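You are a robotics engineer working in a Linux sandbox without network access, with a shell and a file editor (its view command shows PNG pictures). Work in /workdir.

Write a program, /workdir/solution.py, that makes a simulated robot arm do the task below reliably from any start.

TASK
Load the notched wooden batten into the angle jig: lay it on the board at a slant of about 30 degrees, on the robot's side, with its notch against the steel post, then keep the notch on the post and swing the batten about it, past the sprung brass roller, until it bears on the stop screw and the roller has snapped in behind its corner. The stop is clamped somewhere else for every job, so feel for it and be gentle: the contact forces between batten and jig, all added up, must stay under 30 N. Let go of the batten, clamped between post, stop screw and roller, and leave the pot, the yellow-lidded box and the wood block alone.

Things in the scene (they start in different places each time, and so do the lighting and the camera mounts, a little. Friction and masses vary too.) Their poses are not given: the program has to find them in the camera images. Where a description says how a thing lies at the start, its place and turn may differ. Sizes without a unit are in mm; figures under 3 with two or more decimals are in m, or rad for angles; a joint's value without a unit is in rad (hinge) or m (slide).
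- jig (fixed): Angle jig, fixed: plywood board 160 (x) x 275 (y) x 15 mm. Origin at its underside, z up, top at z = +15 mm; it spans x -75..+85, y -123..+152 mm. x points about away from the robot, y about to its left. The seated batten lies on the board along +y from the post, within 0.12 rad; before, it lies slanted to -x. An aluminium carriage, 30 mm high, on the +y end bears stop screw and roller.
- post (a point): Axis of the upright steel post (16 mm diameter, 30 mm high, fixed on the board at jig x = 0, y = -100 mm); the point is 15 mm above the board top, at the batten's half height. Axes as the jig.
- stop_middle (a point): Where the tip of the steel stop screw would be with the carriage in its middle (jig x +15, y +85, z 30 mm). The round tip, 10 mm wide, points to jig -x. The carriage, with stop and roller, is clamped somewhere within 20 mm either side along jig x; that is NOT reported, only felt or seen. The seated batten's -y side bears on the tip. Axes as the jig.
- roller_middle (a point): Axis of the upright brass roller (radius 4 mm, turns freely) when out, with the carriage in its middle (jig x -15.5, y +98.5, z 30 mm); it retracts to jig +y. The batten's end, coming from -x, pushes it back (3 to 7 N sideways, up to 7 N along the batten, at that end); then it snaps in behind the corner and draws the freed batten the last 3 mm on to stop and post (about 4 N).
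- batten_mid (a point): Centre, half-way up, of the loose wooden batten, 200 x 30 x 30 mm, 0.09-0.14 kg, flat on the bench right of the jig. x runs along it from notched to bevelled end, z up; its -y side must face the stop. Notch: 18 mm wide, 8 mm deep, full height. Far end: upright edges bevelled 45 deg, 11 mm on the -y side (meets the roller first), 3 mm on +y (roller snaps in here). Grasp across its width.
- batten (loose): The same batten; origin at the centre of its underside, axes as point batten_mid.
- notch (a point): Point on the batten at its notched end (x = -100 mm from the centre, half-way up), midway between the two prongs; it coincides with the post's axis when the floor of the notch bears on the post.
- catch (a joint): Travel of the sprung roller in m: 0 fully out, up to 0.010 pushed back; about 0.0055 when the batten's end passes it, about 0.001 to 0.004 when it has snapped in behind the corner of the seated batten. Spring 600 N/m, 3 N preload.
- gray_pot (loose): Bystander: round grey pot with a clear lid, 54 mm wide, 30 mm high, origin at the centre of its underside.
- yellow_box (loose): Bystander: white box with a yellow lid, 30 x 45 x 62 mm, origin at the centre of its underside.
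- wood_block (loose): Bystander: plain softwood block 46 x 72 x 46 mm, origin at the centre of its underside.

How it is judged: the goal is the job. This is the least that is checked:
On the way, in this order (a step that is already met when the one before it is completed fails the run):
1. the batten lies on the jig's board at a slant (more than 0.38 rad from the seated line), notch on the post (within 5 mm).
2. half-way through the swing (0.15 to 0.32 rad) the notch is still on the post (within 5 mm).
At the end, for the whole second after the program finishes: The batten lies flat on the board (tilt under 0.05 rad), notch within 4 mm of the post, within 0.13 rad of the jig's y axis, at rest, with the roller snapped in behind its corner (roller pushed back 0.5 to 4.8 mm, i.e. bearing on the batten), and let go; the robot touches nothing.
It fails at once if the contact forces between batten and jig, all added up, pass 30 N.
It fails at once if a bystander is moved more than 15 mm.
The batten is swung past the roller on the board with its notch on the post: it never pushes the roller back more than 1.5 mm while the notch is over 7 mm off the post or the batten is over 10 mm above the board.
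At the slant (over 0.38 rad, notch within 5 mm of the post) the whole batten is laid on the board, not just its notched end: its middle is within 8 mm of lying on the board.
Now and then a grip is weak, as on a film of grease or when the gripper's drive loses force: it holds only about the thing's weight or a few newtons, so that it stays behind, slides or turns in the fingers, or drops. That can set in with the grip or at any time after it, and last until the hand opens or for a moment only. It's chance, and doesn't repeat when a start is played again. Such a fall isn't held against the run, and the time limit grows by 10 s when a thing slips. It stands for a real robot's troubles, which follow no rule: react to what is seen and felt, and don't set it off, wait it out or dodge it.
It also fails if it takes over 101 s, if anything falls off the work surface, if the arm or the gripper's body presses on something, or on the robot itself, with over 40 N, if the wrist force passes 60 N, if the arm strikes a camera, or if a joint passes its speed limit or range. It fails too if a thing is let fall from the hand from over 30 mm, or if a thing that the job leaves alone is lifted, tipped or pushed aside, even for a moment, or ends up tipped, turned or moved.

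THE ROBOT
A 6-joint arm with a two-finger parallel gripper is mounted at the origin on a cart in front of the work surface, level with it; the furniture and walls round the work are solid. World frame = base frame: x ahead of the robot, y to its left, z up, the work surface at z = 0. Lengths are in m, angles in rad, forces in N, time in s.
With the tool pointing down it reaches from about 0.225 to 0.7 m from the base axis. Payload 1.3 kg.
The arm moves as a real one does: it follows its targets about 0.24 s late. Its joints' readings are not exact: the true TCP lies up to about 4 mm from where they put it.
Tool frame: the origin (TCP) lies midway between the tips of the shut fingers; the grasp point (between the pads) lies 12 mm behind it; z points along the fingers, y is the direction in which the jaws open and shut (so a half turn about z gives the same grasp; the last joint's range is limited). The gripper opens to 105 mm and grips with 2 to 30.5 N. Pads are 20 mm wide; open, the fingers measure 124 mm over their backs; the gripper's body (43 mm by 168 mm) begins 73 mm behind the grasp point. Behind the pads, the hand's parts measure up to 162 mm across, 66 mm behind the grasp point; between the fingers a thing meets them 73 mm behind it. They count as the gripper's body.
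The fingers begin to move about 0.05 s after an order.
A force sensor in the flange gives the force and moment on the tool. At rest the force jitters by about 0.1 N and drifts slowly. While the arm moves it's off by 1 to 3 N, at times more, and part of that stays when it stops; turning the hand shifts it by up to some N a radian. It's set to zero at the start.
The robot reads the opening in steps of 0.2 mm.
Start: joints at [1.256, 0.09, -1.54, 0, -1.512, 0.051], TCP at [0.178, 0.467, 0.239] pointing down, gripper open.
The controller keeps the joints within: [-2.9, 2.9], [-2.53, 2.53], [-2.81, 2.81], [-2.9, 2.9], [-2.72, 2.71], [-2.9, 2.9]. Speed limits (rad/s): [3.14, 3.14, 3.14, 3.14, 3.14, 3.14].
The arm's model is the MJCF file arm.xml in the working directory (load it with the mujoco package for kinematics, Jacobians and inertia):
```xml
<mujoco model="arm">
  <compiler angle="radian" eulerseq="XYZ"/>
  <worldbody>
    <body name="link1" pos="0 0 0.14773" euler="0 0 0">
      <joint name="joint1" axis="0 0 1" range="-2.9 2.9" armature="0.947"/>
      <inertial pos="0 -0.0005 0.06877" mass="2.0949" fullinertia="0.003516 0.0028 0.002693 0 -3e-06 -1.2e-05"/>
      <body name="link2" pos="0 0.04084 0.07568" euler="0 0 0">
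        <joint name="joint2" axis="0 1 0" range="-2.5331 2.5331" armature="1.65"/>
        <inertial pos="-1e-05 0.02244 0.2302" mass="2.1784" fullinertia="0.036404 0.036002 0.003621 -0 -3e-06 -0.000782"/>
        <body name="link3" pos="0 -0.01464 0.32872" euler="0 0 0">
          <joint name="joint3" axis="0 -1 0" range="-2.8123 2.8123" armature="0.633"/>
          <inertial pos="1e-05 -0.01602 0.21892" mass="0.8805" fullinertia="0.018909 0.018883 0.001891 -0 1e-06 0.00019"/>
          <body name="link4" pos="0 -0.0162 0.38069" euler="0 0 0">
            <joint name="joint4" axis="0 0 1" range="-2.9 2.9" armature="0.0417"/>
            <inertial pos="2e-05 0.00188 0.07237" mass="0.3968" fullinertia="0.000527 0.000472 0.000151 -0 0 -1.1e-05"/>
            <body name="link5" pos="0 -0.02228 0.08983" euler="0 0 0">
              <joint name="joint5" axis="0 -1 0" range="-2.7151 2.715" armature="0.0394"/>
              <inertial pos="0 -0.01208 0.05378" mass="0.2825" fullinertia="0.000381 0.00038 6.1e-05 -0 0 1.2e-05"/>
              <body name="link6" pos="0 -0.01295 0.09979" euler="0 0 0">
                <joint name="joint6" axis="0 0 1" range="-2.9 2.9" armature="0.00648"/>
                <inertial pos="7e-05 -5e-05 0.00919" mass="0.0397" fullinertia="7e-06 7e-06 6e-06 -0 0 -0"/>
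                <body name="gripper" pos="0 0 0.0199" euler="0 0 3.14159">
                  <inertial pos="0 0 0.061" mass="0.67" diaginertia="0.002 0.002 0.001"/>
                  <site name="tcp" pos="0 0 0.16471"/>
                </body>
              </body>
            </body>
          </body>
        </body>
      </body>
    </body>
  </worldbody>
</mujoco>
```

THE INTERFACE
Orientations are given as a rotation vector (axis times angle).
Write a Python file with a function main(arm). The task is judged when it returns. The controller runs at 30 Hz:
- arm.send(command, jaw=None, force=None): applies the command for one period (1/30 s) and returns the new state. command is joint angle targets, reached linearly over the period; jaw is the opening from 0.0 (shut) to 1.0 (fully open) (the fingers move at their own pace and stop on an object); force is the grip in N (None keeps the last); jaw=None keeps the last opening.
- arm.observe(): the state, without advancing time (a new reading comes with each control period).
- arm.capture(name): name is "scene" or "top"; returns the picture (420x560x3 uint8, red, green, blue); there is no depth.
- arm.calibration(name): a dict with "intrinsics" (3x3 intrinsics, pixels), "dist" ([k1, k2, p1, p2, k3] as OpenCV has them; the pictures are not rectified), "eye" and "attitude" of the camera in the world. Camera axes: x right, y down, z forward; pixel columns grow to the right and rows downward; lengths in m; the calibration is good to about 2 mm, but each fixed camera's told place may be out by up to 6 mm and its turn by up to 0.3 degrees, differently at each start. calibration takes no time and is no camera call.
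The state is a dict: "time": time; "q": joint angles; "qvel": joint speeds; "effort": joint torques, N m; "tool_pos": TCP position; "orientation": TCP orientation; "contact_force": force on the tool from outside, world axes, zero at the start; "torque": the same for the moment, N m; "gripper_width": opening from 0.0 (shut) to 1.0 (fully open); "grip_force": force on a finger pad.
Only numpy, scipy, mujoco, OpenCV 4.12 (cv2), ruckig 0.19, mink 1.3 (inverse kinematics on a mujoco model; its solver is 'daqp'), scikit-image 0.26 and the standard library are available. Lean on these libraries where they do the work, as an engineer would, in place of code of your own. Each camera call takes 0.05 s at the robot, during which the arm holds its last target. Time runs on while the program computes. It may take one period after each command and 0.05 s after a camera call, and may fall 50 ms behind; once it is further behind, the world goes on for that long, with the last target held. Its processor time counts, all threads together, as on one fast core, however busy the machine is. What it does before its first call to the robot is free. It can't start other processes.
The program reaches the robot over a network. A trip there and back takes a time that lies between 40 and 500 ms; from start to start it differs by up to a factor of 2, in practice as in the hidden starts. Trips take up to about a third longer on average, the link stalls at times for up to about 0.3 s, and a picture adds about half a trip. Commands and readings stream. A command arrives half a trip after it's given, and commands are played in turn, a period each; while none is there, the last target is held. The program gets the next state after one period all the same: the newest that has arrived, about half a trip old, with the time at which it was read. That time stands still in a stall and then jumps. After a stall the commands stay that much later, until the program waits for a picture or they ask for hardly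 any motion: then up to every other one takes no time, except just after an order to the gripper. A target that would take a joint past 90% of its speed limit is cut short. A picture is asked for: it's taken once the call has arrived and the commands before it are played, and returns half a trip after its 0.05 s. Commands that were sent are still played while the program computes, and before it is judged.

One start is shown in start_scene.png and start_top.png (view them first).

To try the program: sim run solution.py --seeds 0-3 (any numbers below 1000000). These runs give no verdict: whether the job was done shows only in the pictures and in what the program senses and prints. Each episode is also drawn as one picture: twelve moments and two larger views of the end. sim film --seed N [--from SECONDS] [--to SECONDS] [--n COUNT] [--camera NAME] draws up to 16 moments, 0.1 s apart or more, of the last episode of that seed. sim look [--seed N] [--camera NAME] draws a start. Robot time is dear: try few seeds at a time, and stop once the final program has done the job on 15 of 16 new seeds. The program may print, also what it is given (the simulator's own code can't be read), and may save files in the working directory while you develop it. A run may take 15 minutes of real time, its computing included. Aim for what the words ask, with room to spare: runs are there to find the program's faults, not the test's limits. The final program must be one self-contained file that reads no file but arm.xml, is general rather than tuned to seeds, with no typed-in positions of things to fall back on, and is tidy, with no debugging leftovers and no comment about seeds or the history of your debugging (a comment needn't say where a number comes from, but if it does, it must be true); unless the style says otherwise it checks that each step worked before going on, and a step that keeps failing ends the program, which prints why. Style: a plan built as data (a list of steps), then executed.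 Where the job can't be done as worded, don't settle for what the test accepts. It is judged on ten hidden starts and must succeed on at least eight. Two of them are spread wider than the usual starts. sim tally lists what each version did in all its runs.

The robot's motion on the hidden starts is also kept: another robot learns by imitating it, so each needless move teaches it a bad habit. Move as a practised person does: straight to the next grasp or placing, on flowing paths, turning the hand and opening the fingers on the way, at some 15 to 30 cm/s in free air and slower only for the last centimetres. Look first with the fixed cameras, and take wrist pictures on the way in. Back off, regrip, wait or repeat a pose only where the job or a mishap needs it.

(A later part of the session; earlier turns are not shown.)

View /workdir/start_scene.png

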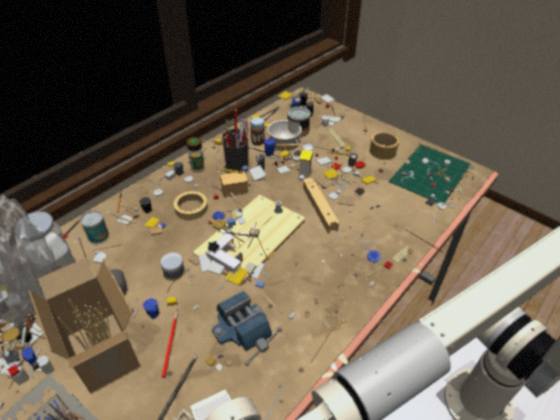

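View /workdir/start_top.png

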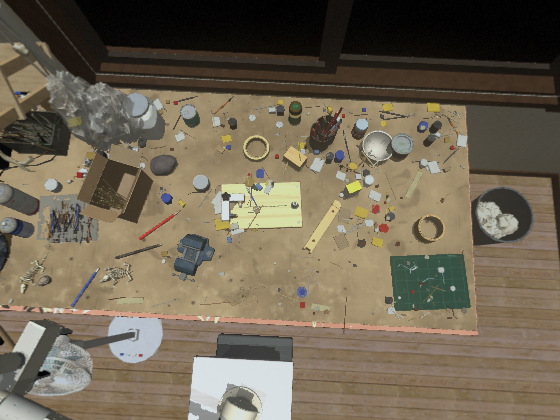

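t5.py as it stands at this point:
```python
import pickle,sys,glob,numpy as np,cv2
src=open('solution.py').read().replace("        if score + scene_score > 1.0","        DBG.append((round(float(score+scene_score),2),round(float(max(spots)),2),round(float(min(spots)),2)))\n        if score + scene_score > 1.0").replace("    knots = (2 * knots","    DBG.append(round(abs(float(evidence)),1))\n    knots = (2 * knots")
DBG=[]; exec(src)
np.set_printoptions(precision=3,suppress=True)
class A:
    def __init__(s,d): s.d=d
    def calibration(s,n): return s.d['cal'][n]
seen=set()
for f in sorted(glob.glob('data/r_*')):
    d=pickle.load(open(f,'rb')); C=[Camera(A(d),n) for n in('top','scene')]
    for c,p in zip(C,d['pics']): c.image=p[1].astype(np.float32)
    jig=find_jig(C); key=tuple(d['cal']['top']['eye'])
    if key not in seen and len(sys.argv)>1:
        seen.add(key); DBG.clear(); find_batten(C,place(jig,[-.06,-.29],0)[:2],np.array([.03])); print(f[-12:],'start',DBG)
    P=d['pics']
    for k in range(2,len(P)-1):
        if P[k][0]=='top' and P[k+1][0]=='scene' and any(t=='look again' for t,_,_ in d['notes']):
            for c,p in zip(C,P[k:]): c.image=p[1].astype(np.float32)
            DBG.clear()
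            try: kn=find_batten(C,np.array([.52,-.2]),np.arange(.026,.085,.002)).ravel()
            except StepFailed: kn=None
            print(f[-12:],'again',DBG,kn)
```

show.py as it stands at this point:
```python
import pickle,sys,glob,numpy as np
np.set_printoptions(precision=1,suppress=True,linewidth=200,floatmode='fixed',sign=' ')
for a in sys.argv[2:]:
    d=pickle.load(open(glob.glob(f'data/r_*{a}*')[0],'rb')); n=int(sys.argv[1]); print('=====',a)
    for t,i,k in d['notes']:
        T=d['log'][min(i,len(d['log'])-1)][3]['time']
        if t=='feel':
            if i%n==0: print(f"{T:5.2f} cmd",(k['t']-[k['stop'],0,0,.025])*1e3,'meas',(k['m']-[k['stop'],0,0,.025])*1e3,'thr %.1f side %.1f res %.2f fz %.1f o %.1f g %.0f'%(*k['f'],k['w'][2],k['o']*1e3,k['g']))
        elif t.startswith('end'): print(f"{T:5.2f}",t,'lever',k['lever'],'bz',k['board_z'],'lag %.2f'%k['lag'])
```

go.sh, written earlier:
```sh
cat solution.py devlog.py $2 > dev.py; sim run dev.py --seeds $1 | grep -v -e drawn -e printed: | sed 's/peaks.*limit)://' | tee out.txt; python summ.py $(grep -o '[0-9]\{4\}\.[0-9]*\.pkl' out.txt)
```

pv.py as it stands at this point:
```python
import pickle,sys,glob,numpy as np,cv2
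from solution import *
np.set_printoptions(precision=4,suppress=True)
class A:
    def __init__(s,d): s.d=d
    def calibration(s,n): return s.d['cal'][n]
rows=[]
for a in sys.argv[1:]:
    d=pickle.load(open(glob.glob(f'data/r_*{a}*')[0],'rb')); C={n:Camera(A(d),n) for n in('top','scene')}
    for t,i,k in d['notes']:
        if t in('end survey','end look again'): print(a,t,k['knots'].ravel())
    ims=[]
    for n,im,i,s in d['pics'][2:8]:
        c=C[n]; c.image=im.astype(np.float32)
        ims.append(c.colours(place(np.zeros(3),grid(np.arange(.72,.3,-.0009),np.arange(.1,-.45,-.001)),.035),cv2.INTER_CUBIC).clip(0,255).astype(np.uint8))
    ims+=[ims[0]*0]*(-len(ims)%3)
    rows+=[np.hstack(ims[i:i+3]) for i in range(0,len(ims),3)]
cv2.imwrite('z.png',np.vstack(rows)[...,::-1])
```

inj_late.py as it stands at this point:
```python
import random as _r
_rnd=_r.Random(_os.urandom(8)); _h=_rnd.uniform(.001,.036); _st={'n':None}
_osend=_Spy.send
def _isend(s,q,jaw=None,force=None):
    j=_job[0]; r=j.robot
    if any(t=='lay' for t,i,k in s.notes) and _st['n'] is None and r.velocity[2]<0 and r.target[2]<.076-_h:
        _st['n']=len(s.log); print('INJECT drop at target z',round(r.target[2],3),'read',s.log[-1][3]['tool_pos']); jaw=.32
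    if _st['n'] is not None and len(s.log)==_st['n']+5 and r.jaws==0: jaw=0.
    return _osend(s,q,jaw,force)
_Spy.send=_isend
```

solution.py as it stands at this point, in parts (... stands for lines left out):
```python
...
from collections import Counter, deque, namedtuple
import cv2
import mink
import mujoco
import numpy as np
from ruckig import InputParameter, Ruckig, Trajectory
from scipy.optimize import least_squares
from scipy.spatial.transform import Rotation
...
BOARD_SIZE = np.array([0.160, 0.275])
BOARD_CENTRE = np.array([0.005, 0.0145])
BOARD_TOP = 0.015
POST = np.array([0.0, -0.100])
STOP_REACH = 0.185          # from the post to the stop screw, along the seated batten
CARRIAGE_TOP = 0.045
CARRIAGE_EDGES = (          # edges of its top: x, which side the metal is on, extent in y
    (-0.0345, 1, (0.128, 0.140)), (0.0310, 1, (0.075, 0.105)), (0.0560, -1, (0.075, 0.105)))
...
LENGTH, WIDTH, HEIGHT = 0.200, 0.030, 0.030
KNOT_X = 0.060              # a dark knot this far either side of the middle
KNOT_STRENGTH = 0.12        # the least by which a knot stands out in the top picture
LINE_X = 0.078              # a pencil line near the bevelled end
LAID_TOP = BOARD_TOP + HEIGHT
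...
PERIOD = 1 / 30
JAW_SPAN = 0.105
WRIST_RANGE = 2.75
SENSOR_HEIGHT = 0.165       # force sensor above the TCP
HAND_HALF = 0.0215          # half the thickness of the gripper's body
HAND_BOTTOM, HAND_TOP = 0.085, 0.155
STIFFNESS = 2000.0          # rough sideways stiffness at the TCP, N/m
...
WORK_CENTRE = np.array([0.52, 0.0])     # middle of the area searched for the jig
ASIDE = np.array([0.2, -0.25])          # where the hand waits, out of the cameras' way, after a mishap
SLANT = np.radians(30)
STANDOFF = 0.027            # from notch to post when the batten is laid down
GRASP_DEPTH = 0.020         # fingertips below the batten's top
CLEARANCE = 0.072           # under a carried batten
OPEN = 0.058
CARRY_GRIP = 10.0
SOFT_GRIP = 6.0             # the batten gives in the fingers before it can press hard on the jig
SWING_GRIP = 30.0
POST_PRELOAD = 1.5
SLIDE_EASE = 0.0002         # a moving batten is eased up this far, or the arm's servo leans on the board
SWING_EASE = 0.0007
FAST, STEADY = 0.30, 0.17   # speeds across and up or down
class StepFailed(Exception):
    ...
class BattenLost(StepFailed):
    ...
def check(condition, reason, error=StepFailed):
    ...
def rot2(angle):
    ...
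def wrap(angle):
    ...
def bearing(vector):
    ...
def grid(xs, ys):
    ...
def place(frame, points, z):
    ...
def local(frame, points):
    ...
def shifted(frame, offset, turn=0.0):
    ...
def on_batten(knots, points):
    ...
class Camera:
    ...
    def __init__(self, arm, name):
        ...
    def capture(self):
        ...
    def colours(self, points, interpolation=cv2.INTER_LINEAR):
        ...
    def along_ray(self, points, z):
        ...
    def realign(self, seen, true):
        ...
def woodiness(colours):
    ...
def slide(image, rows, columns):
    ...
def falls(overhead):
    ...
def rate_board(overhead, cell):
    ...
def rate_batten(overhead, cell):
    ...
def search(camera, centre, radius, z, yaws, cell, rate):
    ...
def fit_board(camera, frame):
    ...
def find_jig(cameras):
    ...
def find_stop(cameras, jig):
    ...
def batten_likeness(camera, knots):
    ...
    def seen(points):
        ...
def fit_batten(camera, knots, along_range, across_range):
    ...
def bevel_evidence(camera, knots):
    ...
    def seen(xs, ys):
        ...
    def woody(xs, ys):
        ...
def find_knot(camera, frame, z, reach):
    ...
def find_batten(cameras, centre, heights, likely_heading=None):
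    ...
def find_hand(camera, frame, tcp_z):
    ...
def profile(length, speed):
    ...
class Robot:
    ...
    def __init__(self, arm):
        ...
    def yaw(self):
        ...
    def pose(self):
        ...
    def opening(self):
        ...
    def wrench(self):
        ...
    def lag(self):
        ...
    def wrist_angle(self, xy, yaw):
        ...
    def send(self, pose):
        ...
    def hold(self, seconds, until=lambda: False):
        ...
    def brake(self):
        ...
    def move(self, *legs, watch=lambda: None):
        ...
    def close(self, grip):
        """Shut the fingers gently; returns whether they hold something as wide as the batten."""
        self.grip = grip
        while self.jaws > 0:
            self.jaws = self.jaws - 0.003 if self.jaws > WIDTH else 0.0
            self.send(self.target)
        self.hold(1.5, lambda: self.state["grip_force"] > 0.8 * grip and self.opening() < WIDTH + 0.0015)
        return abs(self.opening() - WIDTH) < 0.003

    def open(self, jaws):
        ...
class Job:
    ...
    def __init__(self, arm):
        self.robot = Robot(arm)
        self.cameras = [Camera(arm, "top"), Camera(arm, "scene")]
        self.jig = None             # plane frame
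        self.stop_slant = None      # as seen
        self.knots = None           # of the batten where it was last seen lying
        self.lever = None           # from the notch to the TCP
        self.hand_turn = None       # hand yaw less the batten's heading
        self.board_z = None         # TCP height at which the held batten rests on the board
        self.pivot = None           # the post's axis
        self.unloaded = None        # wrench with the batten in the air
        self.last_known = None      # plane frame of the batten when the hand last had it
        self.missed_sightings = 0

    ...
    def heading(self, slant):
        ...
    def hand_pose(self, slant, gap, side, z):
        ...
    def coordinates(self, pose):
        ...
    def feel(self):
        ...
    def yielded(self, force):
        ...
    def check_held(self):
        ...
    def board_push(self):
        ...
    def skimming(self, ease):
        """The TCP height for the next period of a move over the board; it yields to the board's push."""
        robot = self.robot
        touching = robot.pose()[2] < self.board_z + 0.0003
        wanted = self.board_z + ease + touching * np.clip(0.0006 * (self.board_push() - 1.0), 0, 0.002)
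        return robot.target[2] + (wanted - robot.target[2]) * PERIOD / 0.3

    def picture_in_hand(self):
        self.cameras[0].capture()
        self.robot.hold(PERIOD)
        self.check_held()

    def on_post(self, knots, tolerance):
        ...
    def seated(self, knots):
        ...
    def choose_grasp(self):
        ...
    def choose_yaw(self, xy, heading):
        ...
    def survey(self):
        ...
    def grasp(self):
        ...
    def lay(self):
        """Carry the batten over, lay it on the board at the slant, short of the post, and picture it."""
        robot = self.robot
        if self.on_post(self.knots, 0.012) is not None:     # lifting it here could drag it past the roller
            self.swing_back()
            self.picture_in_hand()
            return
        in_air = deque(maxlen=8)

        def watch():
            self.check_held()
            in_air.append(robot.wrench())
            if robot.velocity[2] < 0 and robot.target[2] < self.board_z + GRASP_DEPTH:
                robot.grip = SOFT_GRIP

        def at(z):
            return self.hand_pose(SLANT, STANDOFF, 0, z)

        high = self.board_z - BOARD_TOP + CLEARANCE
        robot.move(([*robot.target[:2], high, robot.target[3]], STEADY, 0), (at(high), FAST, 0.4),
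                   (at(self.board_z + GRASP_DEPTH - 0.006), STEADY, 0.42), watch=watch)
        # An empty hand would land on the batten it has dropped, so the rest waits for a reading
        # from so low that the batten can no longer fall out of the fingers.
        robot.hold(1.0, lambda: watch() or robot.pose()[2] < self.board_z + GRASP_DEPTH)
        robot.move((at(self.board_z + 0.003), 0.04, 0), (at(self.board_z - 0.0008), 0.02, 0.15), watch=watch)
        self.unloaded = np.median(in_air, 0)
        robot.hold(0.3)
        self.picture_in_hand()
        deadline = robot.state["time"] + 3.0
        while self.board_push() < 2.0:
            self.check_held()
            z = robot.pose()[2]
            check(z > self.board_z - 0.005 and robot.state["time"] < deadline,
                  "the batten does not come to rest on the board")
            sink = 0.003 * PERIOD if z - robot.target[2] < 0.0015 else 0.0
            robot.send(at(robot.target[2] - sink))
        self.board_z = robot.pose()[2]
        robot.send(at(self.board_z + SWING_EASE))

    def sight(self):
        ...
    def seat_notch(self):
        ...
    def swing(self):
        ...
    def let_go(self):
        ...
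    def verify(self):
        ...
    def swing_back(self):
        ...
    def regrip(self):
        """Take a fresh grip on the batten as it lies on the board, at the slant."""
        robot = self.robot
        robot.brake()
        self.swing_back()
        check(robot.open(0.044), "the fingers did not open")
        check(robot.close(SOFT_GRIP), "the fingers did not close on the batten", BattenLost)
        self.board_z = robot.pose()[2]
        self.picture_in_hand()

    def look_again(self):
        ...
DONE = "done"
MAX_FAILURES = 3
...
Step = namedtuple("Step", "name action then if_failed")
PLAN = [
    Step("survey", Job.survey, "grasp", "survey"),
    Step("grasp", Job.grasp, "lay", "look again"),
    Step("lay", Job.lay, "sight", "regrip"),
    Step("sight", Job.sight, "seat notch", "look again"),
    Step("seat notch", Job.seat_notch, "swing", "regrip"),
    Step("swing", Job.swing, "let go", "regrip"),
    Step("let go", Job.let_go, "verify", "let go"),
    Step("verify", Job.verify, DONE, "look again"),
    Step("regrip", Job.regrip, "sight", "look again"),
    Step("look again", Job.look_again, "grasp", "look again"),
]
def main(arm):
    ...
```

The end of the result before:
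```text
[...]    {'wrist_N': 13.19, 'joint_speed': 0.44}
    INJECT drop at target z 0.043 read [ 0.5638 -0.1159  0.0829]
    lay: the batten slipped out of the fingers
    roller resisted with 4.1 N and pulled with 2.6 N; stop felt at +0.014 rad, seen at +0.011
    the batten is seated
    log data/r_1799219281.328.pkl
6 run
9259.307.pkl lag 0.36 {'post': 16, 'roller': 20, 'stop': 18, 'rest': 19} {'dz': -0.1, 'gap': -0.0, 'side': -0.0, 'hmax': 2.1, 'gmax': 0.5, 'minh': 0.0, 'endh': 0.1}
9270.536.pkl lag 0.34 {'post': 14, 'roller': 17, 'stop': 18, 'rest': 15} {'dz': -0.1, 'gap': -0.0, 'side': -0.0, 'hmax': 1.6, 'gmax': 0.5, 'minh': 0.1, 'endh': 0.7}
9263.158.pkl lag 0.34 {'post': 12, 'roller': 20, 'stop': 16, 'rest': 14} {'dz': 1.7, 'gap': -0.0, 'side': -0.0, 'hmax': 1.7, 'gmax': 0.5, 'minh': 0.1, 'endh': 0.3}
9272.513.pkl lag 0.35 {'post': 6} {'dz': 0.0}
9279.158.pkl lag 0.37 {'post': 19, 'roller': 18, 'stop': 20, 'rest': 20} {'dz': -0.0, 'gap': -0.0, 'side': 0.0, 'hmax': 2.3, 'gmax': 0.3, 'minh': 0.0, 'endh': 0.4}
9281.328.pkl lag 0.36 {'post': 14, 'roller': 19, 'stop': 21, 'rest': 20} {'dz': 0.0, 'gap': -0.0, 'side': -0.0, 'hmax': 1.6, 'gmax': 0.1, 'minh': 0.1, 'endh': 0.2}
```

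```bash
cd /workdir; sed -i 's/np.arange(.72,.3,-.0009),np.arange(.1,-.45,-.001)/np.arange(.76,.38,-.0009),np.arange(.2,-.3,-.001)/' pv.py; python pv.py 9272.513; python t5.py | grep -e 9272.513 -e 9263.158 -e 9259.307 -e 9279.158 -e 9281.328 -e 9270.536
```

View /workdir/z.png

```text
9272.513 end survey [ 0.3941 -0.4129  0.03    0.3321 -0.3102  0.03  ]
9272.513 end look again [ 0.5999 -0.0518  0.048   0.5613  0.0615  0.038 ]
9272.513 end look again [ 0.5912 -0.0552  0.044   0.557   0.0597  0.038 ]
9272.513 end look again [ 0.5813 -0.0573  0.044   0.5528  0.0593  0.036 ]
9259.307.pkl again [(1.82, 0.45, 0.36), (1.47, 0.04, 0.0), (0.73, 0.0, 0.0), (1.29, 0.0, 0.0), (0.41, 0.0, 0.0), (0.6, 0.01, 0.0), 2.3] [ 0.544 -0.149  0.046  0.48  -0.048  0.046]
9263.158.pkl again [(2.15, 0.31, 0.3), (1.1, 0.0, 0.0), (1.32, 0.02, 0.0), (0.84, 0.31, 0.0), (0.44, 0.32, 0.06), (1.51, 0.0, 0.0), 4.5] [ 0.601 -0.219  0.048  0.538 -0.119  0.034]
9270.536.pkl again [(1.7, 0.41, 0.38), (1.24, 0.05, 0.0), (0.51, 0.0, 0.0), (0.58, 0.0, 0.0), (0.39, 0.04, 0.0), (0.79, 0.01, 0.0), 6.9] [ 0.467 -0.287  0.032  0.36  -0.341  0.034]
9270.536.pkl again [(1.75, 0.58, 0.5), (1.25, 0.05, 0.0), (0.51, 0.0, 0.0), (0.61, 0.0, 0.0), (0.57, 0.0, 0.0), (0.39, 0.04, 0.0), 7.1] [ 0.461 -0.278  0.034  0.354 -0.333  0.032]
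9272.513.pkl again [(1.78, 0.41, 0.36), (0.94, 0.08, 0.0), (0.91, 0.18, 0.0), (0.58, 0.4, 0.0), (0.83, 0.0, 0.0), (0.86, 0.18, 0.0), 2.3] [ 0.6   -0.052  0.048  0.562  0.061  0.038]
9272.513.pkl again [(1.86, 0.39, 0.38), (0.93, 0.05, 0.0), (0.93, 0.19, 0.0), (0.82, 0.0, 0.0), (0.59, 0.38, 0.0), (1.01, 0.39, 0.06), 4.5] [ 0.591 -0.055  0.044  0.557  0.06   0.038]
9272.513.pkl again [(1.85, 0.33, 0.3), (0.94, 0.05, 0.0), (0.9, 0.2, 0.0), (0.83, 0.0, 0.0), (0.88, 0.2, 0.01), (0.48, 0.11, 0.0), 4.8] [ 0.581 -0.057  0.044  0.553  0.06   0.036]
9279.158.pkl again [(1.96, 0.49, 0.35), (0.47, 0.12, 0.05), (1.07, 0.49, 0.01), (0.66, 0.0, 0.0), (0.52, 0.24, 0.0), (0.5, 0.0, 0.0), 6.2] [ 0.467 -0.132  0.05   0.382 -0.048  0.048]
9281.328.pkl again [(1.79, 0.48, 0.41), (0.88, 0.12, 0.02), (0.68, 0.41, 0.01), (1.09, 0.1, 0.0), (0.78, 0.23, 0.05), (0.64, 0.06, 0.0), 3.5] [ 0.628 -0.16   0.046  0.537 -0.082  0.044]
```

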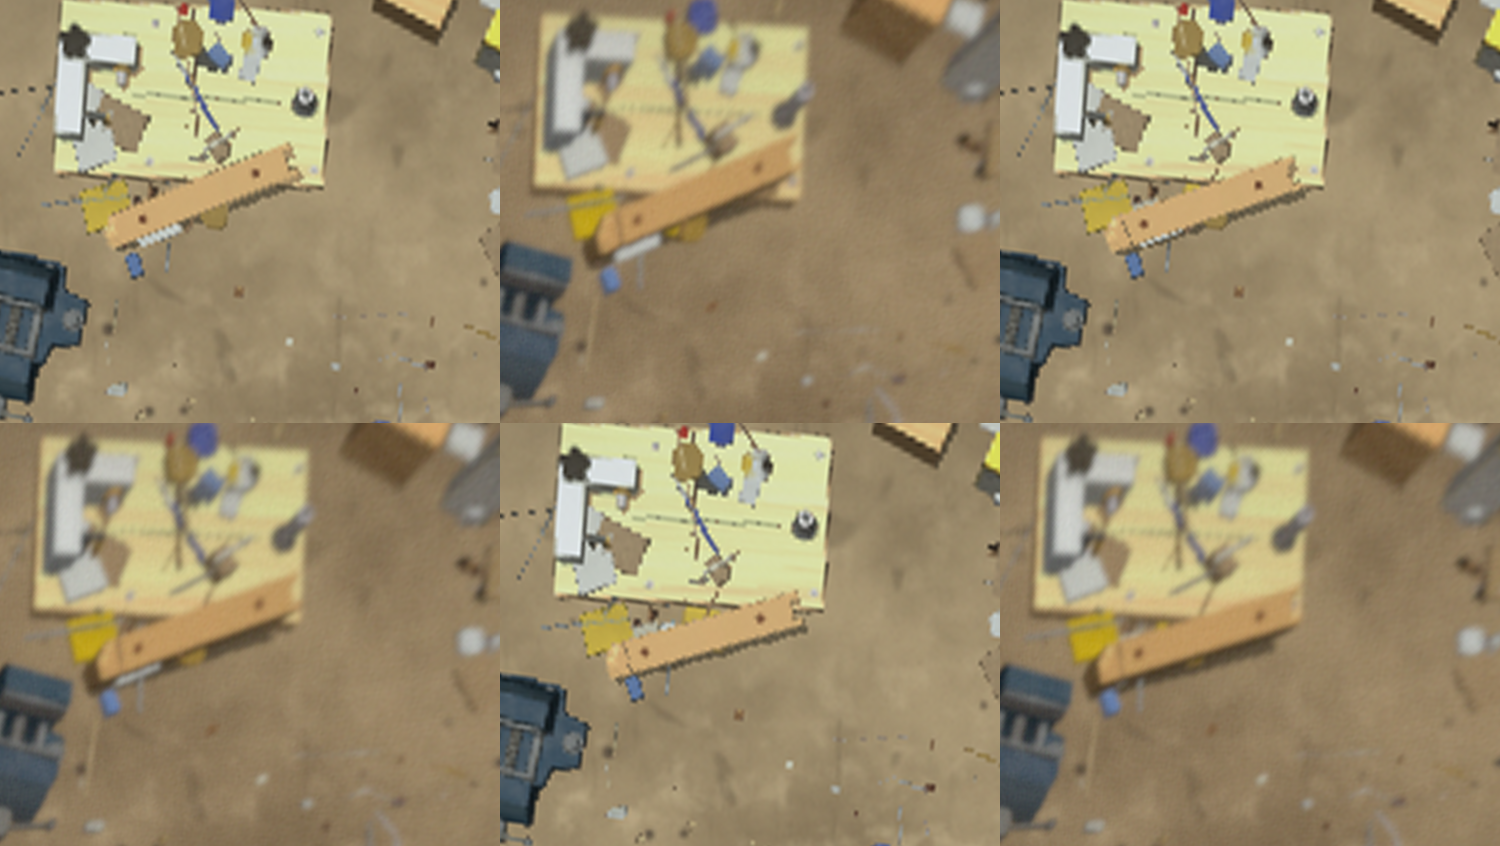

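```bash
cd /workdir; python - <<'E'
import pickle,glob,numpy as np
d=pickle.load(open(glob.glob(f'data/r_*9272.513*')[0],'rb'))
print([round(d['log'][i-1][3]['gripper_width']*105,1) for t,i,k in d['notes'] if t=='end grasp'])
exec(open('ed.py').read())
rep('''returns whether they hold something as wide as the batten."""''','''returns whether they hold the batten, squarely or canted."""''')
rep('''        self.hold(1.5, lambda: self.state["grip_force"] > 0.8 * grip and self.opening() < WIDTH + 0.0015)
        return abs(self.opening() - WIDTH) < 0.003
''','''        self.hold(1.2, lambda: self.state["grip_force"] > 0.8 * grip and self.opening() < WIDTH + 0.0015)
        return WIDTH - 0.003 < self.opening() < np.hypot(WIDTH, HEIGHT)
''')
rep('''        robot.send(at(self.board_z + SWING_EASE))
''','''        robot.send(at(self.board_z + SWING_EASE))
        check(robot.opening() < WIDTH + 0.0015, "the batten is canted in the fingers")
''')
rep("robot.open(0.044)","robot.open(0.048)")
save()
E
sed 's/_rnd.uniform(.001,.036)/.028/' inj_late.py > inj_l2.py; bash go.sh 59,59,62,63 inj_l2.py
```

```text
[30.1, 33.1, 33.4, 34.3]
seed 59: ran (28.25 s, 0.63 s of it while the program computed)
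   {'wrist_N': 15.16, 'joint_speed': 0.34}
    INJECT drop at target z 0.047 read [ 0.5995 -0.0101  0.0856]
    lay: the batten slipped out of the fingers
    roller resisted with 6.8 N and pulled with 0.9 N; stop felt at +0.057 rad, seen at +0.059
    the batten is seated
    log data/r_1799219351.645.pkl
seed 59: ran (28.25 s, 0.62 s of it while the program computed)
   {'wrist_N': 15.03, 'joint_speed': 0.34}
    INJECT drop at target z 0.047 read [ 0.5995 -0.0101  0.0856]
    lay: the batten slipped out of the fingers
    roller resisted with 7.0 N and pulled with 0.8 N; stop felt at +0.057 rad, seen at +0.059
    the batten is seated
    log data/r_1799219351.840.pkl
seed 62: ran (27.41 s, 0.63 s of it while the program computed)
   {'wrist_N': 11.74, 'joint_speed': 0.39}
    INJECT drop at target z 0.047 read [ 0.4401 -0.108   0.0818]
    lay: the batten slipped out of the fingers
    roller resisted with 6.2 N and pulled with 3.4 N; stop felt at -0.047 rad, seen at -0.043
    the batten is seated
    log data/r_1799219348.992.pkl
seed 63: ran (24.82 s, 1.49 s of it while the program computed)
   {'wrist_N': 34.57, 'joint_speed': 0.41}
    lay: the batten slipped out of the fingers
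    INJECT drop at target z 0.045 read [ 0.5091 -0.3013  0.0967]
    sight: the batten's knot is not to be seen beside the hand
    look again: the batten is not to be seen lying top side up
    look again: the batten is not to be seen lying top side up
    look again: the batten is not to be seen lying top side up
    giving up: 'look again' failed 3 times
    log data/r_1799219355.556.pkl
4 run
9351.645.pkl lag 0.36 {'post': 22, 'roller': 28, 'stop': 15, 'rest': 18} {'dz': 0.9, 'gap': -0.0, 'side': 0.0, 'hmax': 0.7, 'gmax': 3.1, 'minh': -0.3, 'endh': 0.2}
9351.840.pkl lag 0.36 {'post': 22, 'roller': 29, 'stop': 15, 'rest': 17} {'dz': 0.9, 'gap': 0.0, 'side': 0.0, 'hmax': 0.7, 'gmax': 3.1, 'minh': -0.3, 'endh': 0.2}
9348.992.pkl lag 0.33 {'post': 10, 'roller': 16, 'stop': 14, 'rest': 14} {'dz': 0.4, 'gap': -0.1, 'side': 0.0, 'hmax': 3.3, 'gmax': 0.0, 'minh': -0.3, 'endh': 1.3}
9355.556.pkl lag 0.36 {'post': 8} {'dz': -0.3}
```

```bash
cd /workdir; python show.py 5 9351.645 | awk '$1>17'; sed -i 's/np.arange(.76,.38,-.0009),np.arange(.2,-.3,-.001)/np.arange(.72,.3,-.0009),np.arange(.1,-.45,-.001)/' pv.py; python pv.py 9355.556; python - <<'E'
import pickle,glob,numpy as np
np.set_printoptions(precision=2,suppress=True,linewidth=200)
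d=pickle.load(open(glob.glob(f'data/r_*9355.556*')[0],'rb'))
print([(t,n) for t,n,k in d['notes'] if t!='feel'])
i=[i for t,i,k in d['notes'] if t=='end grasp'][1]
for n in range(i-36,i+30,3):
    q,jw,f,s=d['log'][n]; print('  ',n-i,round(s['time'],2),s['tool_pos']*1e3,round(s['gripper_width']*105,1),round(s['grip_force'],1),s['contact_force'])
F=[np.linalg.norm(s['contact_force']) for *_,s in d['log']]; print(np.argmax(F),max(F))
E
```

View /workdir/z.png

```text
===== 9351.645
18.79 cmd [464.1  27.0  -0.0   1.2] meas [464.1  26.8  -0.3  11.7] thr 0.0 side 0.0 res -0.01 fz -0.3 o 33.2 g 6
18.95 cmd [464.1  27.0  -0.0  -0.6] meas [ 464.1   27.0    0.0    5.8] thr -0.0 side 0.1 res -0.01 fz -0.3 o 33.2 g 6
19.12 cmd [464.1  27.0  -0.0  -0.6] meas [464.2  26.5  -1.4   3.9] thr 0.2 side 0.4 res 0.05 fz 4.4 o 32.1 g 6
19.50 cmd [464.1  27.0  -0.0  -0.6] meas [464.5  26.6  -1.4   1.2] thr -0.2 side -0.5 res -0.15 fz 4.9 o 30.1 g 6
19.52 end lay lever 0.1 bz 0.026153576534988773 lag 0.36
19.52 end sight lever 0.09780922329414288 bz 0.026153576534988773 lag 0.36
19.65 cmd [ 464.1   23.8    1.5    2.4] meas [ 464.5   25.6    3.1    1.1] thr -0.7 side -0.9 res -0.23 fz 6.4 o 30.1 g 6
19.83 cmd [ 464.1   16.0    0.4    2.8] meas [ 464.5   25.6    3.1    1.0] thr -0.8 side -1.0 res -0.26 fz 6.5 o 30.1 g 6
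19.98 cmd [ 464.1    7.9    0.1    3.1] meas [ 466.9   25.5    2.8    0.9] thr 0.8 side 0.5 res 0.02 fz 8.2 o 30.1 g 6
20.16 cmd [ 464.1    3.9    0.0    3.2] meas [ 469.3   20.2    0.7    0.9] thr 3.0 side 0.0 res 0.01 fz 7.6 o 30.1 g 6
20.33 cmd [ 464.1    1.9    0.0    3.3] meas [ 469.2   13.6    0.2    0.9] thr 2.8 side -0.3 res -0.02 fz 6.6 o 30.1 g 6
20.49 cmd [ 464.1    0.8    0.0    3.3] meas [ 469.1    9.2    0.2    0.9] thr 2.7 side -0.4 res -0.04 fz 6.8 o 30.1 g 6
20.66 cmd [464.1  -0.2  -0.0   3.3] meas [ 469.2    6.7    0.2    0.9] thr 2.7 side -0.3 res -0.04 fz 6.7 o 30.1 g 6
20.83 cmd [464.1  -1.2  -0.1   3.3] meas [ 469.2    5.4    0.2    0.9] thr 2.7 side -0.4 res -0.04 fz 6.5 o 30.1 g 6
20.99 cmd [464.1  -2.2  -0.1   3.3] meas [ 469.3    4.4    0.2    0.9] thr 2.7 side -0.3 res -0.03 fz 6.2 o 30.1 g 6
21.17 cmd [464.1  -3.2  -0.2   3.3] meas [ 469.3    3.3    0.2    0.9] thr 2.7 side -0.3 res -0.04 fz 6.4 o 30.1 g 6
21.32 cmd [464.1  -4.2  -0.2   3.4] meas [ 469.3    2.3    0.1    0.9] thr 2.7 side -0.3 res -0.04 fz 6.5 o 30.1 g 6
21.50 cmd [464.1  -5.2  -0.2   3.4] meas [ 469.3    1.3    0.1    0.9] thr 2.7 side -0.3 res -0.03 fz 6.3 o 30.1 g 6
21.67 cmd [464.1  -6.2  -0.3   3.4] meas [ 469.3    0.3    0.0    0.9] thr 2.6 side -0.3 res -0.03 fz 6.6 o 30.1 g 6
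21.82 cmd [464.1  -7.2  -0.3   3.4] meas [469.2  -0.3  -0.0   0.9] thr 3.2 side -0.2 res -0.02 fz 6.7 o 30.1 g 6
22.00 cmd [464.1  -8.2  -0.4   3.4] meas [469.3  -0.3  -0.0   0.9] thr 5.2 side 0.5 res 0.00 fz 8.0 o 30.1 g 6
22.09 end seat notch lever 0.09780922329414288 bz 0.026153576534988773 lag 0.36
22.17 cmd [ 460.8    0.8    0.1    1.3] meas [469.5  -0.0  -0.0   0.9] thr 7.0 side 1.3 res 0.02 fz 8.7 o 30.1 g 6
22.32 cmd [ 433.0    1.5    0.3    2.5] meas [469.7  -0.0  -0.1   0.9] thr 7.6 side 1.9 res 0.14 fz 10.2 o 29.9 g 30
22.48 cmd [ 377.5    1.5    0.6    3.1] meas [460.8  -0.0  -0.0   0.8] thr 2.9 side 1.5 res 0.46 fz 14.0 o 29.9 g 30
22.66 cmd [ 310.8    1.4    0.7    3.4] meas [ 433.1    0.5    1.8    0.9] thr -0.6 side 0.2 res 0.24 fz 9.2 o 29.9 g 30
22.83 cmd [ 244.1    1.1    0.6    3.6] meas [ 381.1    1.7    2.0    0.9] thr 0.1 side -2.6 res 0.29 fz 5.2 o 29.9 g 30
23.00 cmd [ 177.5    0.9    0.1    3.7] meas [ 323.1    2.2    1.8    0.9] thr 1.2 side -3.4 res 0.28 fz 4.2 o 29.9 g 30
23.16 cmd [114.3   0.9  -0.4   3.6] meas [ 261.3    2.6    1.6    0.9] thr 2.6 side -3.5 res 0.28 fz 3.8 o 29.9 g 30
23.33 cmd [71.2  0.9 -0.9  3.7] meas [ 188.6    3.1    1.4    0.9] thr 3.8 side -3.1 res 0.29 fz 4.4 o 29.9 g 30
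23.50 cmd [43.2  0.9 -1.3  3.7] meas [ 131.8    3.0    0.9    0.9] thr 3.9 side -2.8 res 0.30 fz 4.4 o 29.9 g 30
23.67 cmd [25.2  0.9 -1.8  3.8] meas [ 90.1   2.4   1.2   1.0] thr 1.3 side -3.7 res 1.26 fz 6.3 o 29.9 g 30
23.82 cmd [13.5  0.9 -2.4  3.8] meas [ 51.9   1.3   0.3   1.0] thr -1.9 side -3.8 res 0.42 fz 3.4 o 29.9 g 30
23.98 cmd [ 5.9  0.9 -2.8  3.3] meas [29.6  0.4 -0.0  1.2] thr -3.3 side -2.4 res 0.22 fz 1.0 o 29.9 g 30
24.17 cmd [-0.2  0.9 -3.1  2.7] meas [14.5  0.4 -0.3  1.2] thr -3.2 side -0.8 res 0.20 fz 0.2 o 29.9 g 30
24.32 cmd [-6.3  0.9 -3.2  2.3] meas [ 6.8  0.5 -1.3  1.5] thr -3.5 side -0.2 res 0.16 fz -0.6 o 29.9 g 30
24.49 cmd [-12.3   0.9  -3.2   2.1] meas [ 0.1  0.5 -2.4  1.9] thr -4.4 side -0.2 res -0.14 fz -1.5 o 29.9 g 30
24.67 cmd [ 4.0  0.5 -2.3  0.4] meas [-3.5  0.5 -2.1  1.6] thr -4.4 side -0.1 res 0.60 fz 0.1 o 29.9 g 30
24.67 end swing lever 0.09780922329414288 bz 0.026153576534988773 lag 0.36
24.82 cmd [ 4.0  0.5 -2.3  0.4] meas [-9.0  0.7 -1.6  1.4] thr -3.7 side 1.0 res 0.76 fz 0.9 o 30.1 g 6
25.00 cmd [ 4.0  0.5 -2.3  0.6] meas [-3.0  1.7 -4.2  1.3] thr 0.1 side -0.5 res 0.05 fz 0.5 o 48.4 g 0
26.69 end let go lever 0.09780922329414288 bz 0.026153576534988773 lag 0.36
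26.69 end verify lever 0.09780922329414288 bz 0.026153576534988773 lag 0.36
9355.556 end survey [ 0.4842 -0.283   0.03    0.5983 -0.3204  0.03  ]
9355.556 end look again [ 0.4806 -0.2849  0.03    0.5954 -0.322   0.03  ]
9355.556 end look again [ 0.4806 -0.2849  0.03    0.5954 -0.322   0.03  ]
9355.556 end look again [ 0.4806 -0.2849  0.03    0.5954 -0.322   0.03  ]
9355.556 end look again [ 0.4806 -0.2849  0.03    0.5954 -0.322   0.03  ]
[('survey', 0), ('end survey', 0), ('grasp', 0), ('end grasp', 139), ('lay', 139), ('end lay', 161), ('look again', 161), ('end look again', 245), ('grasp', 245), ('end grasp', 333), ('lay', 333), ('end lay', 465), ('sight', 465), ('end sight', 465), ('look again', 465), ('end look again', 553), ('look again', 553), ('end look again', 566), ('look again', 566), ('end look again', 579)]
   -36 11.37 [ 509.05 -301.33   96.65] 57.9 0.0 [-0.88 -1.   -0.04]
   -33 11.47 [ 525.57 -303.62   86.46] 57.9 0.0 [-1.68 -1.99  0.73]
   -30 11.57 [ 536.28 -305.16   72.62] 57.1 0.0 [ 0.23 -1.4   1.47]
   -27 11.67 [ 541.61 -305.85   56.63] 40.8 0.0 [-1.26 -1.23  0.51]
   -24 11.77 [ 544.73 -306.49   41.26] 34.4 0.0 [-0.86 -1.62  0.05]
   -21 11.87 [ 547.7  -307.53   31.48] 33.7 12.3 [-4.35  0.12 24.  ]
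   -18 11.97 [ 552.23 -309.89   31.34] 33.6 14.5 [-6.19  1.3  28.83]
   -15 12.07 [ 554.72 -311.21   31.28] 33.6 16.3 [-6.87  1.46 32.32]
   -12 12.15 [ 555.74 -311.75   31.26] 33.6 16.9 [-7.24  1.34 33.59]
   -9 12.27 [ 556.47 -311.52   30.72] 43.7 14.6 [-4.34  3.7  29.03]
   -6 12.37 [ 552.11 -308.29   19.14] 43.3 0.0 [ 0.01 -3.14 -0.81]
   -3 12.47 [ 547.49 -305.98   11.11] 35.3 0.1 [-0.64 -1.17 -0.25]
   0 12.57 [ 547.01 -305.83   10.18] 29.9 10.0 [-0.35 -1.93  0.66]
   3 12.66 [ 547.   -305.83   10.18] 29.9 10.0 [-0.38 -1.72  0.64]
   6 12.77 [ 547.   -305.83   10.17] 29.9 10.0 [ 0.1  -1.67  1.1 ]
   9 12.87 [ 547.   -305.83   10.17] 29.9 10.0 [ 0.15 -1.41  1.14]
   12 12.97 [ 546.81 -305.76   10.17] 29.9 10.0 [ 0.41 -1.35  0.67]
   15 13.05 [ 544.86 -304.79   10.66] 29.9 10.0 [-0.11 -1.24 -1.39]
   18 13.17 [ 542.33 -303.51   18.61] 29.9 10.0 [-1.42 -1.27 -2.17]
   21 13.26 [ 543.16 -303.93   32.35] 29.9 10.0 [-0.18 -2.68 -2.58]
   24 13.37 [ 545.31 -305.02   51.73] 29.9 10.0 [-0.56 -0.65 -1.5 ]
   27 13.47 [ 545.69 -305.22   66.33] 29.9 10.0 [-0.24 -1.05 -2.08]
322 35.052751034231356
```

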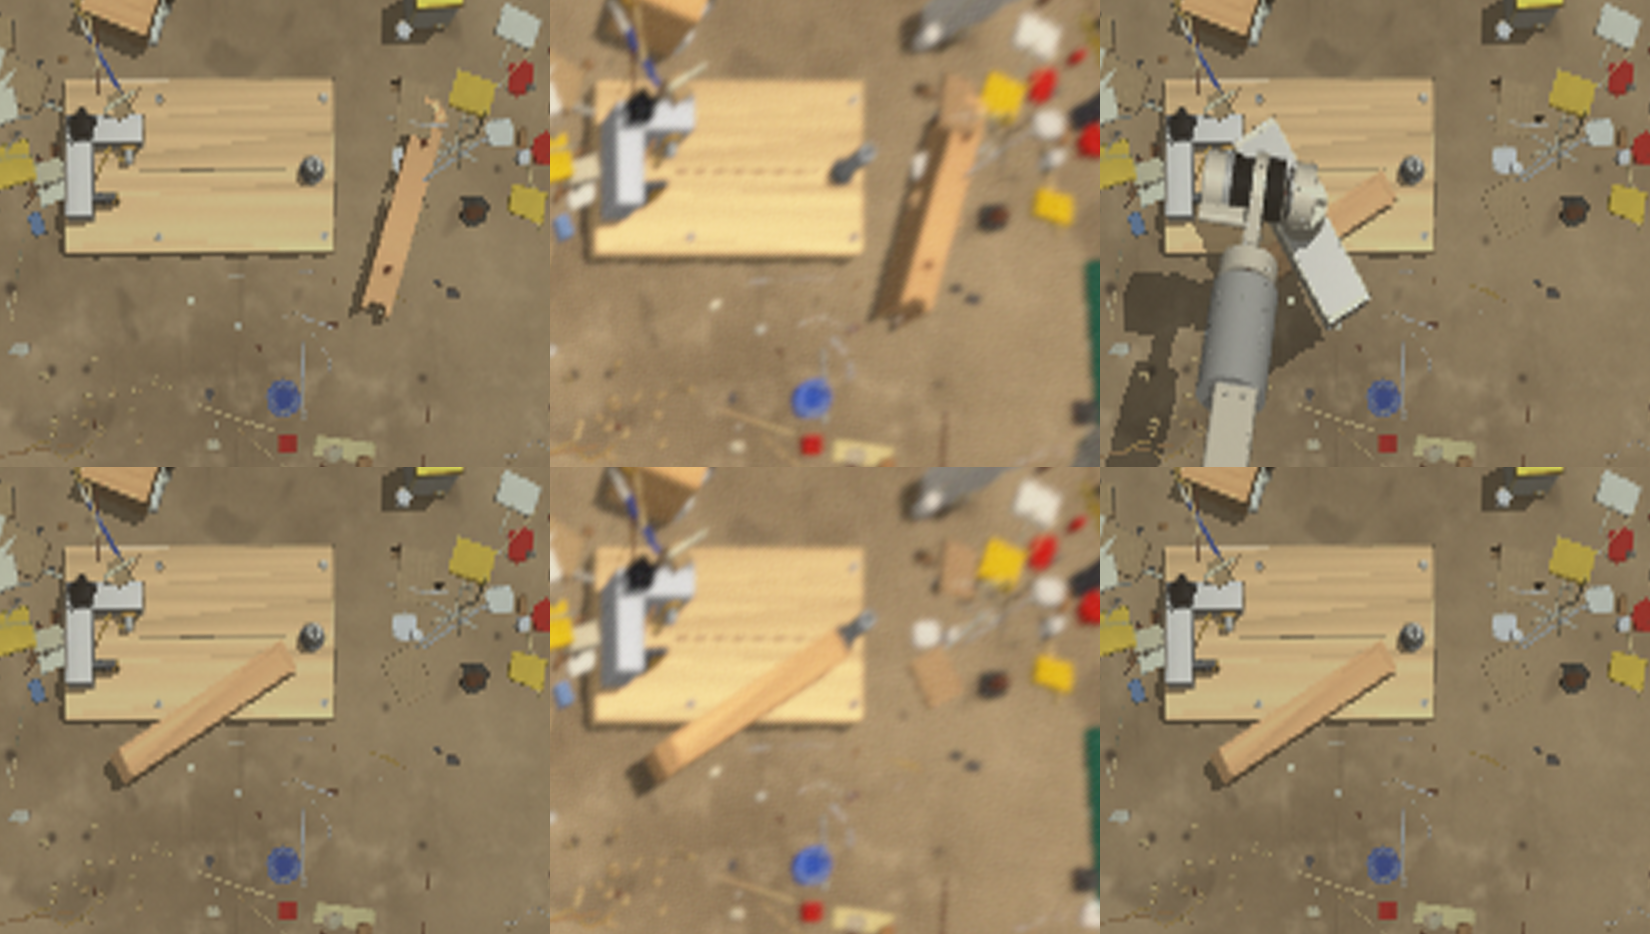

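```bash
cd /workdir; python - <<'E'
exec(open('ed.py').read())
between("        touching = robot.pose()[2]","    def picture_in_hand",'''        push = self.board_push() if robot.pose()[2] < self.board_z + 0.0003 else 0.0
        self.relief = np.clip(self.relief + 0.0006 * (push - 3.5) * PERIOD, 0, 0.003)
        wanted = self.board_z + ease + self.relief + np.clip(0.0006 * (push - 1.0), 0, 0.002)
        return robot.target[2] + (wanted - robot.target[2]) * PERIOD / 0.3

''')
rep("        self.missed_sightings = 0\n","        self.relief = 0.0           # extra lift, built up while the board keeps pushing\n        self.missed_sightings = 0\n")
save()
E
bash go.sh 59 inj_l2.py; bash go.sh 0,10,14,59
```

```text
seed 59: ran (24.72 s, 1.52 s of it while the program computed)
   {'wrist_N': 35.97, 'joint_speed': 0.34}
    lay: the batten slipped out of the fingers
    INJECT drop at target z 0.043 read [ 0.338  -0.3449  0.1003]
    sight: the batten's knot is not to be seen beside the hand
    look again: the batten is not to be seen lying top side up
    look again: the batten is not to be seen lying top side up
    look again: the batten is not to be seen lying top side up
    giving up: 'look again' failed 3 times
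    log data/r_1799219418.418.pkl
1 run
9418.418.pkl lag 0.36 {'post': 9} {'dz': 0.2}
seed 0: ran (18.88 s, 0.33 s of it while the program computed)
   {'wrist_N': 7.06, 'joint_speed': 0.38}
    roller resisted with 5.3 N and pulled with 3.4 N; stop felt at -0.068 rad, seen at -0.076
    the batten is seated
    log data/r_1799219434.904.pkl
seed 10: ran (19.09 s, 0.33 s of it while the program computed)
   {'wrist_N': 6.95, 'joint_speed': 0.64}
    roller resisted with 4.4 N and pulled with 2.8 N; stop felt at -0.014 rad, seen at -0.019
    the batten is seated
    log data/r_1799219434.551.pkl
seed 14: ran (19.3 s, 0.33 s of it while the program computed)
   {'wrist_N': 8.0, 'joint_speed': 0.57}
    roller resisted with 5.8 N and pulled with 2.8 N; stop felt at -0.022 rad, seen at -0.032
    the batten is seated
    log data/r_1799219435.037.pkl
seed 59: ran (18.02 s, 0.31 s of it while the program computed)
   {'wrist_N': 10.27, 'joint_speed': 0.34}
    roller resisted with 3.0 N and pulled with 1.6 N; stop felt at +0.056 rad, seen at +0.059
    the batten is seated
    log data/r_1799219433.939.pkl
4 run
9434.904.pkl lag 0.35 {'post': 10, 'roller': 21, 'stop': 14, 'rest': 13} {'dz': -0.3, 'gap': -0.0, 'side': -0.0, 'hmax': 1.8, 'gmax': 0.5, 'minh': 0.1, 'endh': 0.6}
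9434.551.pkl lag 0.47 {'post': 10, 'roller': 16, 'stop': 14, 'rest': 14} {'dz': 0.2, 'gap': -0.0, 'side': -0.0, 'hmax': 1.6, 'gmax': 0.4, 'minh': 0.1, 'endh': 0.6}
9435.037.pkl lag 0.40 {'post': 12, 'roller': 20, 'stop': 23, 'rest': 23} {'dz': -0.2, 'gap': -0.0, 'side': -0.0, 'hmax': 1.5, 'gmax': 0.0, 'minh': 0.1, 'endh': 0.9}
9433.939.pkl lag 0.36 {'post': 10, 'roller': 18, 'stop': 24, 'rest': 23} {'dz': 0.2, 'gap': -0.0, 'side': -0.0, 'hmax': 1.1, 'gmax': 0.5, 'minh': 0.1, 'endh': -0.0}
```

```bash
cd /workdir; sed -i "s/and _st\['n'\] is None/and r.jaws==0 and _st['n'] is None/" inj_l2.py; bash go.sh 59,63 inj_l2.py
```

```text
seed 59: ran (27.64 s, 0.63 s of it while the program computed)
   {'wrist_N': 7.72, 'joint_speed': 0.34}
    INJECT drop at target z 0.047 read [ 0.5974 -0.0134  0.0862]
    lay: the batten slipped out of the fingers
    roller resisted with 3.2 N and pulled with 1.7 N; stop felt at +0.053 rad, seen at +0.059
    the batten is seated
    log data/r_1799219465.092.pkl
seed 63: ran (27.03 s, 0.61 s of it while the program computed)
   {'wrist_N': 13.13, 'joint_speed': 0.41}
    INJECT drop at target z 0.045 read [ 0.5098 -0.1033  0.0818]
    lay: the batten slipped out of the fingers
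    roller resisted with 3.4 N and pulled with 1.5 N; stop felt at +0.054 rad, seen at +0.059
    the batten is seated
    log data/r_1799219464.417.pkl
2 run
9465.092.pkl lag 0.36 {'post': 12, 'roller': 19, 'stop': 21, 'rest': 21} {'dz': 0.9, 'gap': -0.0, 'side': -0.1, 'hmax': 1.9, 'gmax': 0.8, 'minh': 0.6, 'endh': -0.0}
9464.417.pkl lag 0.36 {'post': 13, 'roller': 17, 'stop': 16, 'rest': 16} {'dz': -0.1, 'gap': -0.0, 'side': -0.0, 'hmax': 1.9, 'gmax': 0.3, 'minh': 0.1, 'endh': 0.9}
```

```bash
cd /workdir; python - <<'E'
exec(open('ed.py').read())
rep('''        def at(z):
            return self.hand_pose(SLANT''','''        def low_enough():
            watch()
            return robot.pose()[2] < self.board_z + GRASP_DEPTH

        def at(z):
            return self.hand_pose(SLANT''')
rep("lambda: watch() or robot.pose()[2] < self.board_z + GRASP_DEPTH","low_enough")
save()
E
grep -n -i -e seed -e debug -e "open(" solution.py; sim run solution.py --seeds 1000-1015 | sed 's/peaks.*limit)://' | grep -v printed:
```

```text
468:    def open(self, jaws):
748:        check(robot.open(0.05), "the fingers did not open")
780:        check(robot.open(0.048), "the fingers did not open")
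789:        check(robot.open(OPEN), "the fingers did not open")
seed 1000: ran (18.76 s, 0.28 s of it while the program computed)
   {'wrist_N': 9.24, 'joint_speed': 0.33}
    roller resisted with 4.6 N and pulled with 3.6 N; stop felt at -0.018 rad, seen at -0.014
    the batten is seated
seed 1001: ran (18.31 s, 0.28 s of it while the program computed)
   {'wrist_N': 7.49, 'joint_speed': 0.63}
    roller resisted with 2.8 N and pulled with 1.1 N; stop felt at +0.088 rad, seen at +0.089
    the batten is seated
seed 1002: ran (18.99 s, 0.28 s of it while the program computed)
   {'wrist_N': 7.05, 'joint_speed': 0.36}
    roller resisted with 3.9 N and pulled with 2.1 N; stop felt at +0.031 rad, seen at +0.030
    the batten is seated
seed 1003: ran (18.28 s, 0.28 s of it while the program computed)
   {'wrist_N': 7.89, 'joint_speed': 0.42}
    roller resisted with 5.0 N and pulled with 4.0 N; stop felt at -0.061 rad, seen at -0.057
    the batten is seated
seed 1004: ran (32.25 s, 0.59 s of it while the program computed)
   {'wrist_N': 48.36, 'joint_speed': 0.42}
    lay: the batten slipped out of the fingers
    lay: the batten does not come to rest on the board
    roller resisted with 0.6 N and pulled with 6.6 N; stop felt at -0.027 rad, seen at -0.030
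    the batten is seated
seed 1005: ran (18.76 s, 0.26 s of it while the program computed)
   {'wrist_N': 9.35, 'joint_speed': 0.56}
    roller resisted with 5.1 N and pulled with 3.7 N; stop felt at -0.079 rad, seen at -0.078
    the batten is seated
seed 1006: ran (19.26 s, 0.26 s of it while the program computed)
   {'wrist_N': 6.85, 'joint_speed': 0.6}
    roller resisted with 0.7 N and pulled with 3.5 N; stop felt at -0.065 rad, seen at -0.070
    the batten is seated
seed 1007: ran (18.07 s, 0.28 s of it while the program computed)
   {'wrist_N': 11.19, 'joint_speed': 0.62}
    roller resisted with 5.3 N and pulled with 2.0 N; stop felt at -0.016 rad, seen at -0.030
    the batten is seated
seed 1008: ran (18.87 s, 0.27 s of it while the program computed)
   {'wrist_N': 8.62, 'joint_speed': 0.62}
    roller resisted with 6.1 N and pulled with 3.4 N; stop felt at -0.103 rad, seen at -0.108
    the batten is seated
seed 1009: ran (18.21 s, 0.28 s of it while the program computed)
   {'wrist_N': 10.21, 'joint_speed': 0.62}
    roller resisted with 5.6 N and pulled with 3.6 N; stop felt at -0.070 rad, seen at -0.078
    the batten is seated
seed 1010: ran (18.22 s, 0.29 s of it while the program computed)
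   {'wrist_N': 8.51, 'joint_speed': 0.39}
    roller resisted with 5.6 N and pulled with 3.5 N; stop felt at -0.080 rad, seen at -0.081
    the batten is seated
seed 1011: ran (18.37 s, 0.27 s of it while the program computed)
   {'wrist_N': 7.01, 'joint_speed': 0.61}
    roller resisted with 2.6 N and pulled with 1.1 N; stop felt at +0.077 rad, seen at +0.078
    the batten is seated
seed 1012: ran (19.07 s, 0.28 s of it while the program computed)
   {'wrist_N': 10.32, 'joint_speed': 0.55}
    roller resisted with 4.9 N and pulled with 2.5 N; stop felt at +0.001 rad, seen at -0.005
    the batten is seated
seed 1013: ran (19.35 s, 0.25 s of it while the program computed)
   {'wrist_N': 6.78, 'joint_speed': 0.38}
    roller resisted with 4.9 N and pulled with 3.7 N; stop felt at -0.053 rad, seen at -0.049
    the batten is seated
seed 1014: ran (18.25 s, 0.27 s of it while the program computed)
   {'wrist_N': 7.92, 'joint_speed': 0.61}
    roller resisted with 4.8 N and pulled with 2.7 N; stop felt at -0.012 rad, seen at -0.008
    the batten is seated
seed 1015: ran (17.77 s, 0.26 s of it while the program computed)
   {'wrist_N': 6.87, 'joint_speed': 0.44}
    roller resisted with 2.4 N and pulled with 0.5 N; stop felt at +0.099 rad, seen at +0.095
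    the batten is seated
seed 1000 drawn, picture: /workdir/pics/film_129_1000.png
seed 1001 drawn, picture: /workdir/pics/film_129_1001.png
seed 1002 drawn, picture: /workdir/pics/film_129_1002.png
seed 1003 drawn, picture: /workdir/pics/film_129_1003.png
seed 1004 drawn, picture: /workdir/pics/film_129_1004.png
seed 1005 drawn, picture: /workdir/pics/film_129_1005.png
seed 1006 drawn, picture: /workdir/pics/film_129_1006.png
seed 1007 drawn, picture: /workdir/pics/film_129_1007.png
seed 1008 drawn, picture: /workdir/pics/film_129_1008.png
seed 1009 drawn, picture: /workdir/pics/film_129_1009.png
seed 1010 drawn, picture: /workdir/pics/film_129_1010.png
seed 1011 drawn, picture: /workdir/pics/film_129_1011.png
seed 1012 drawn, picture: /workdir/pics/film_129_1012.png
seed 1013 drawn, picture: /workdir/pics/film_129_1013.png
seed 1014 drawn, picture: /workdir/pics/film_129_1014.png
seed 1015 drawn, picture: /workdir/pics/film_129_1015.png
16 run
```

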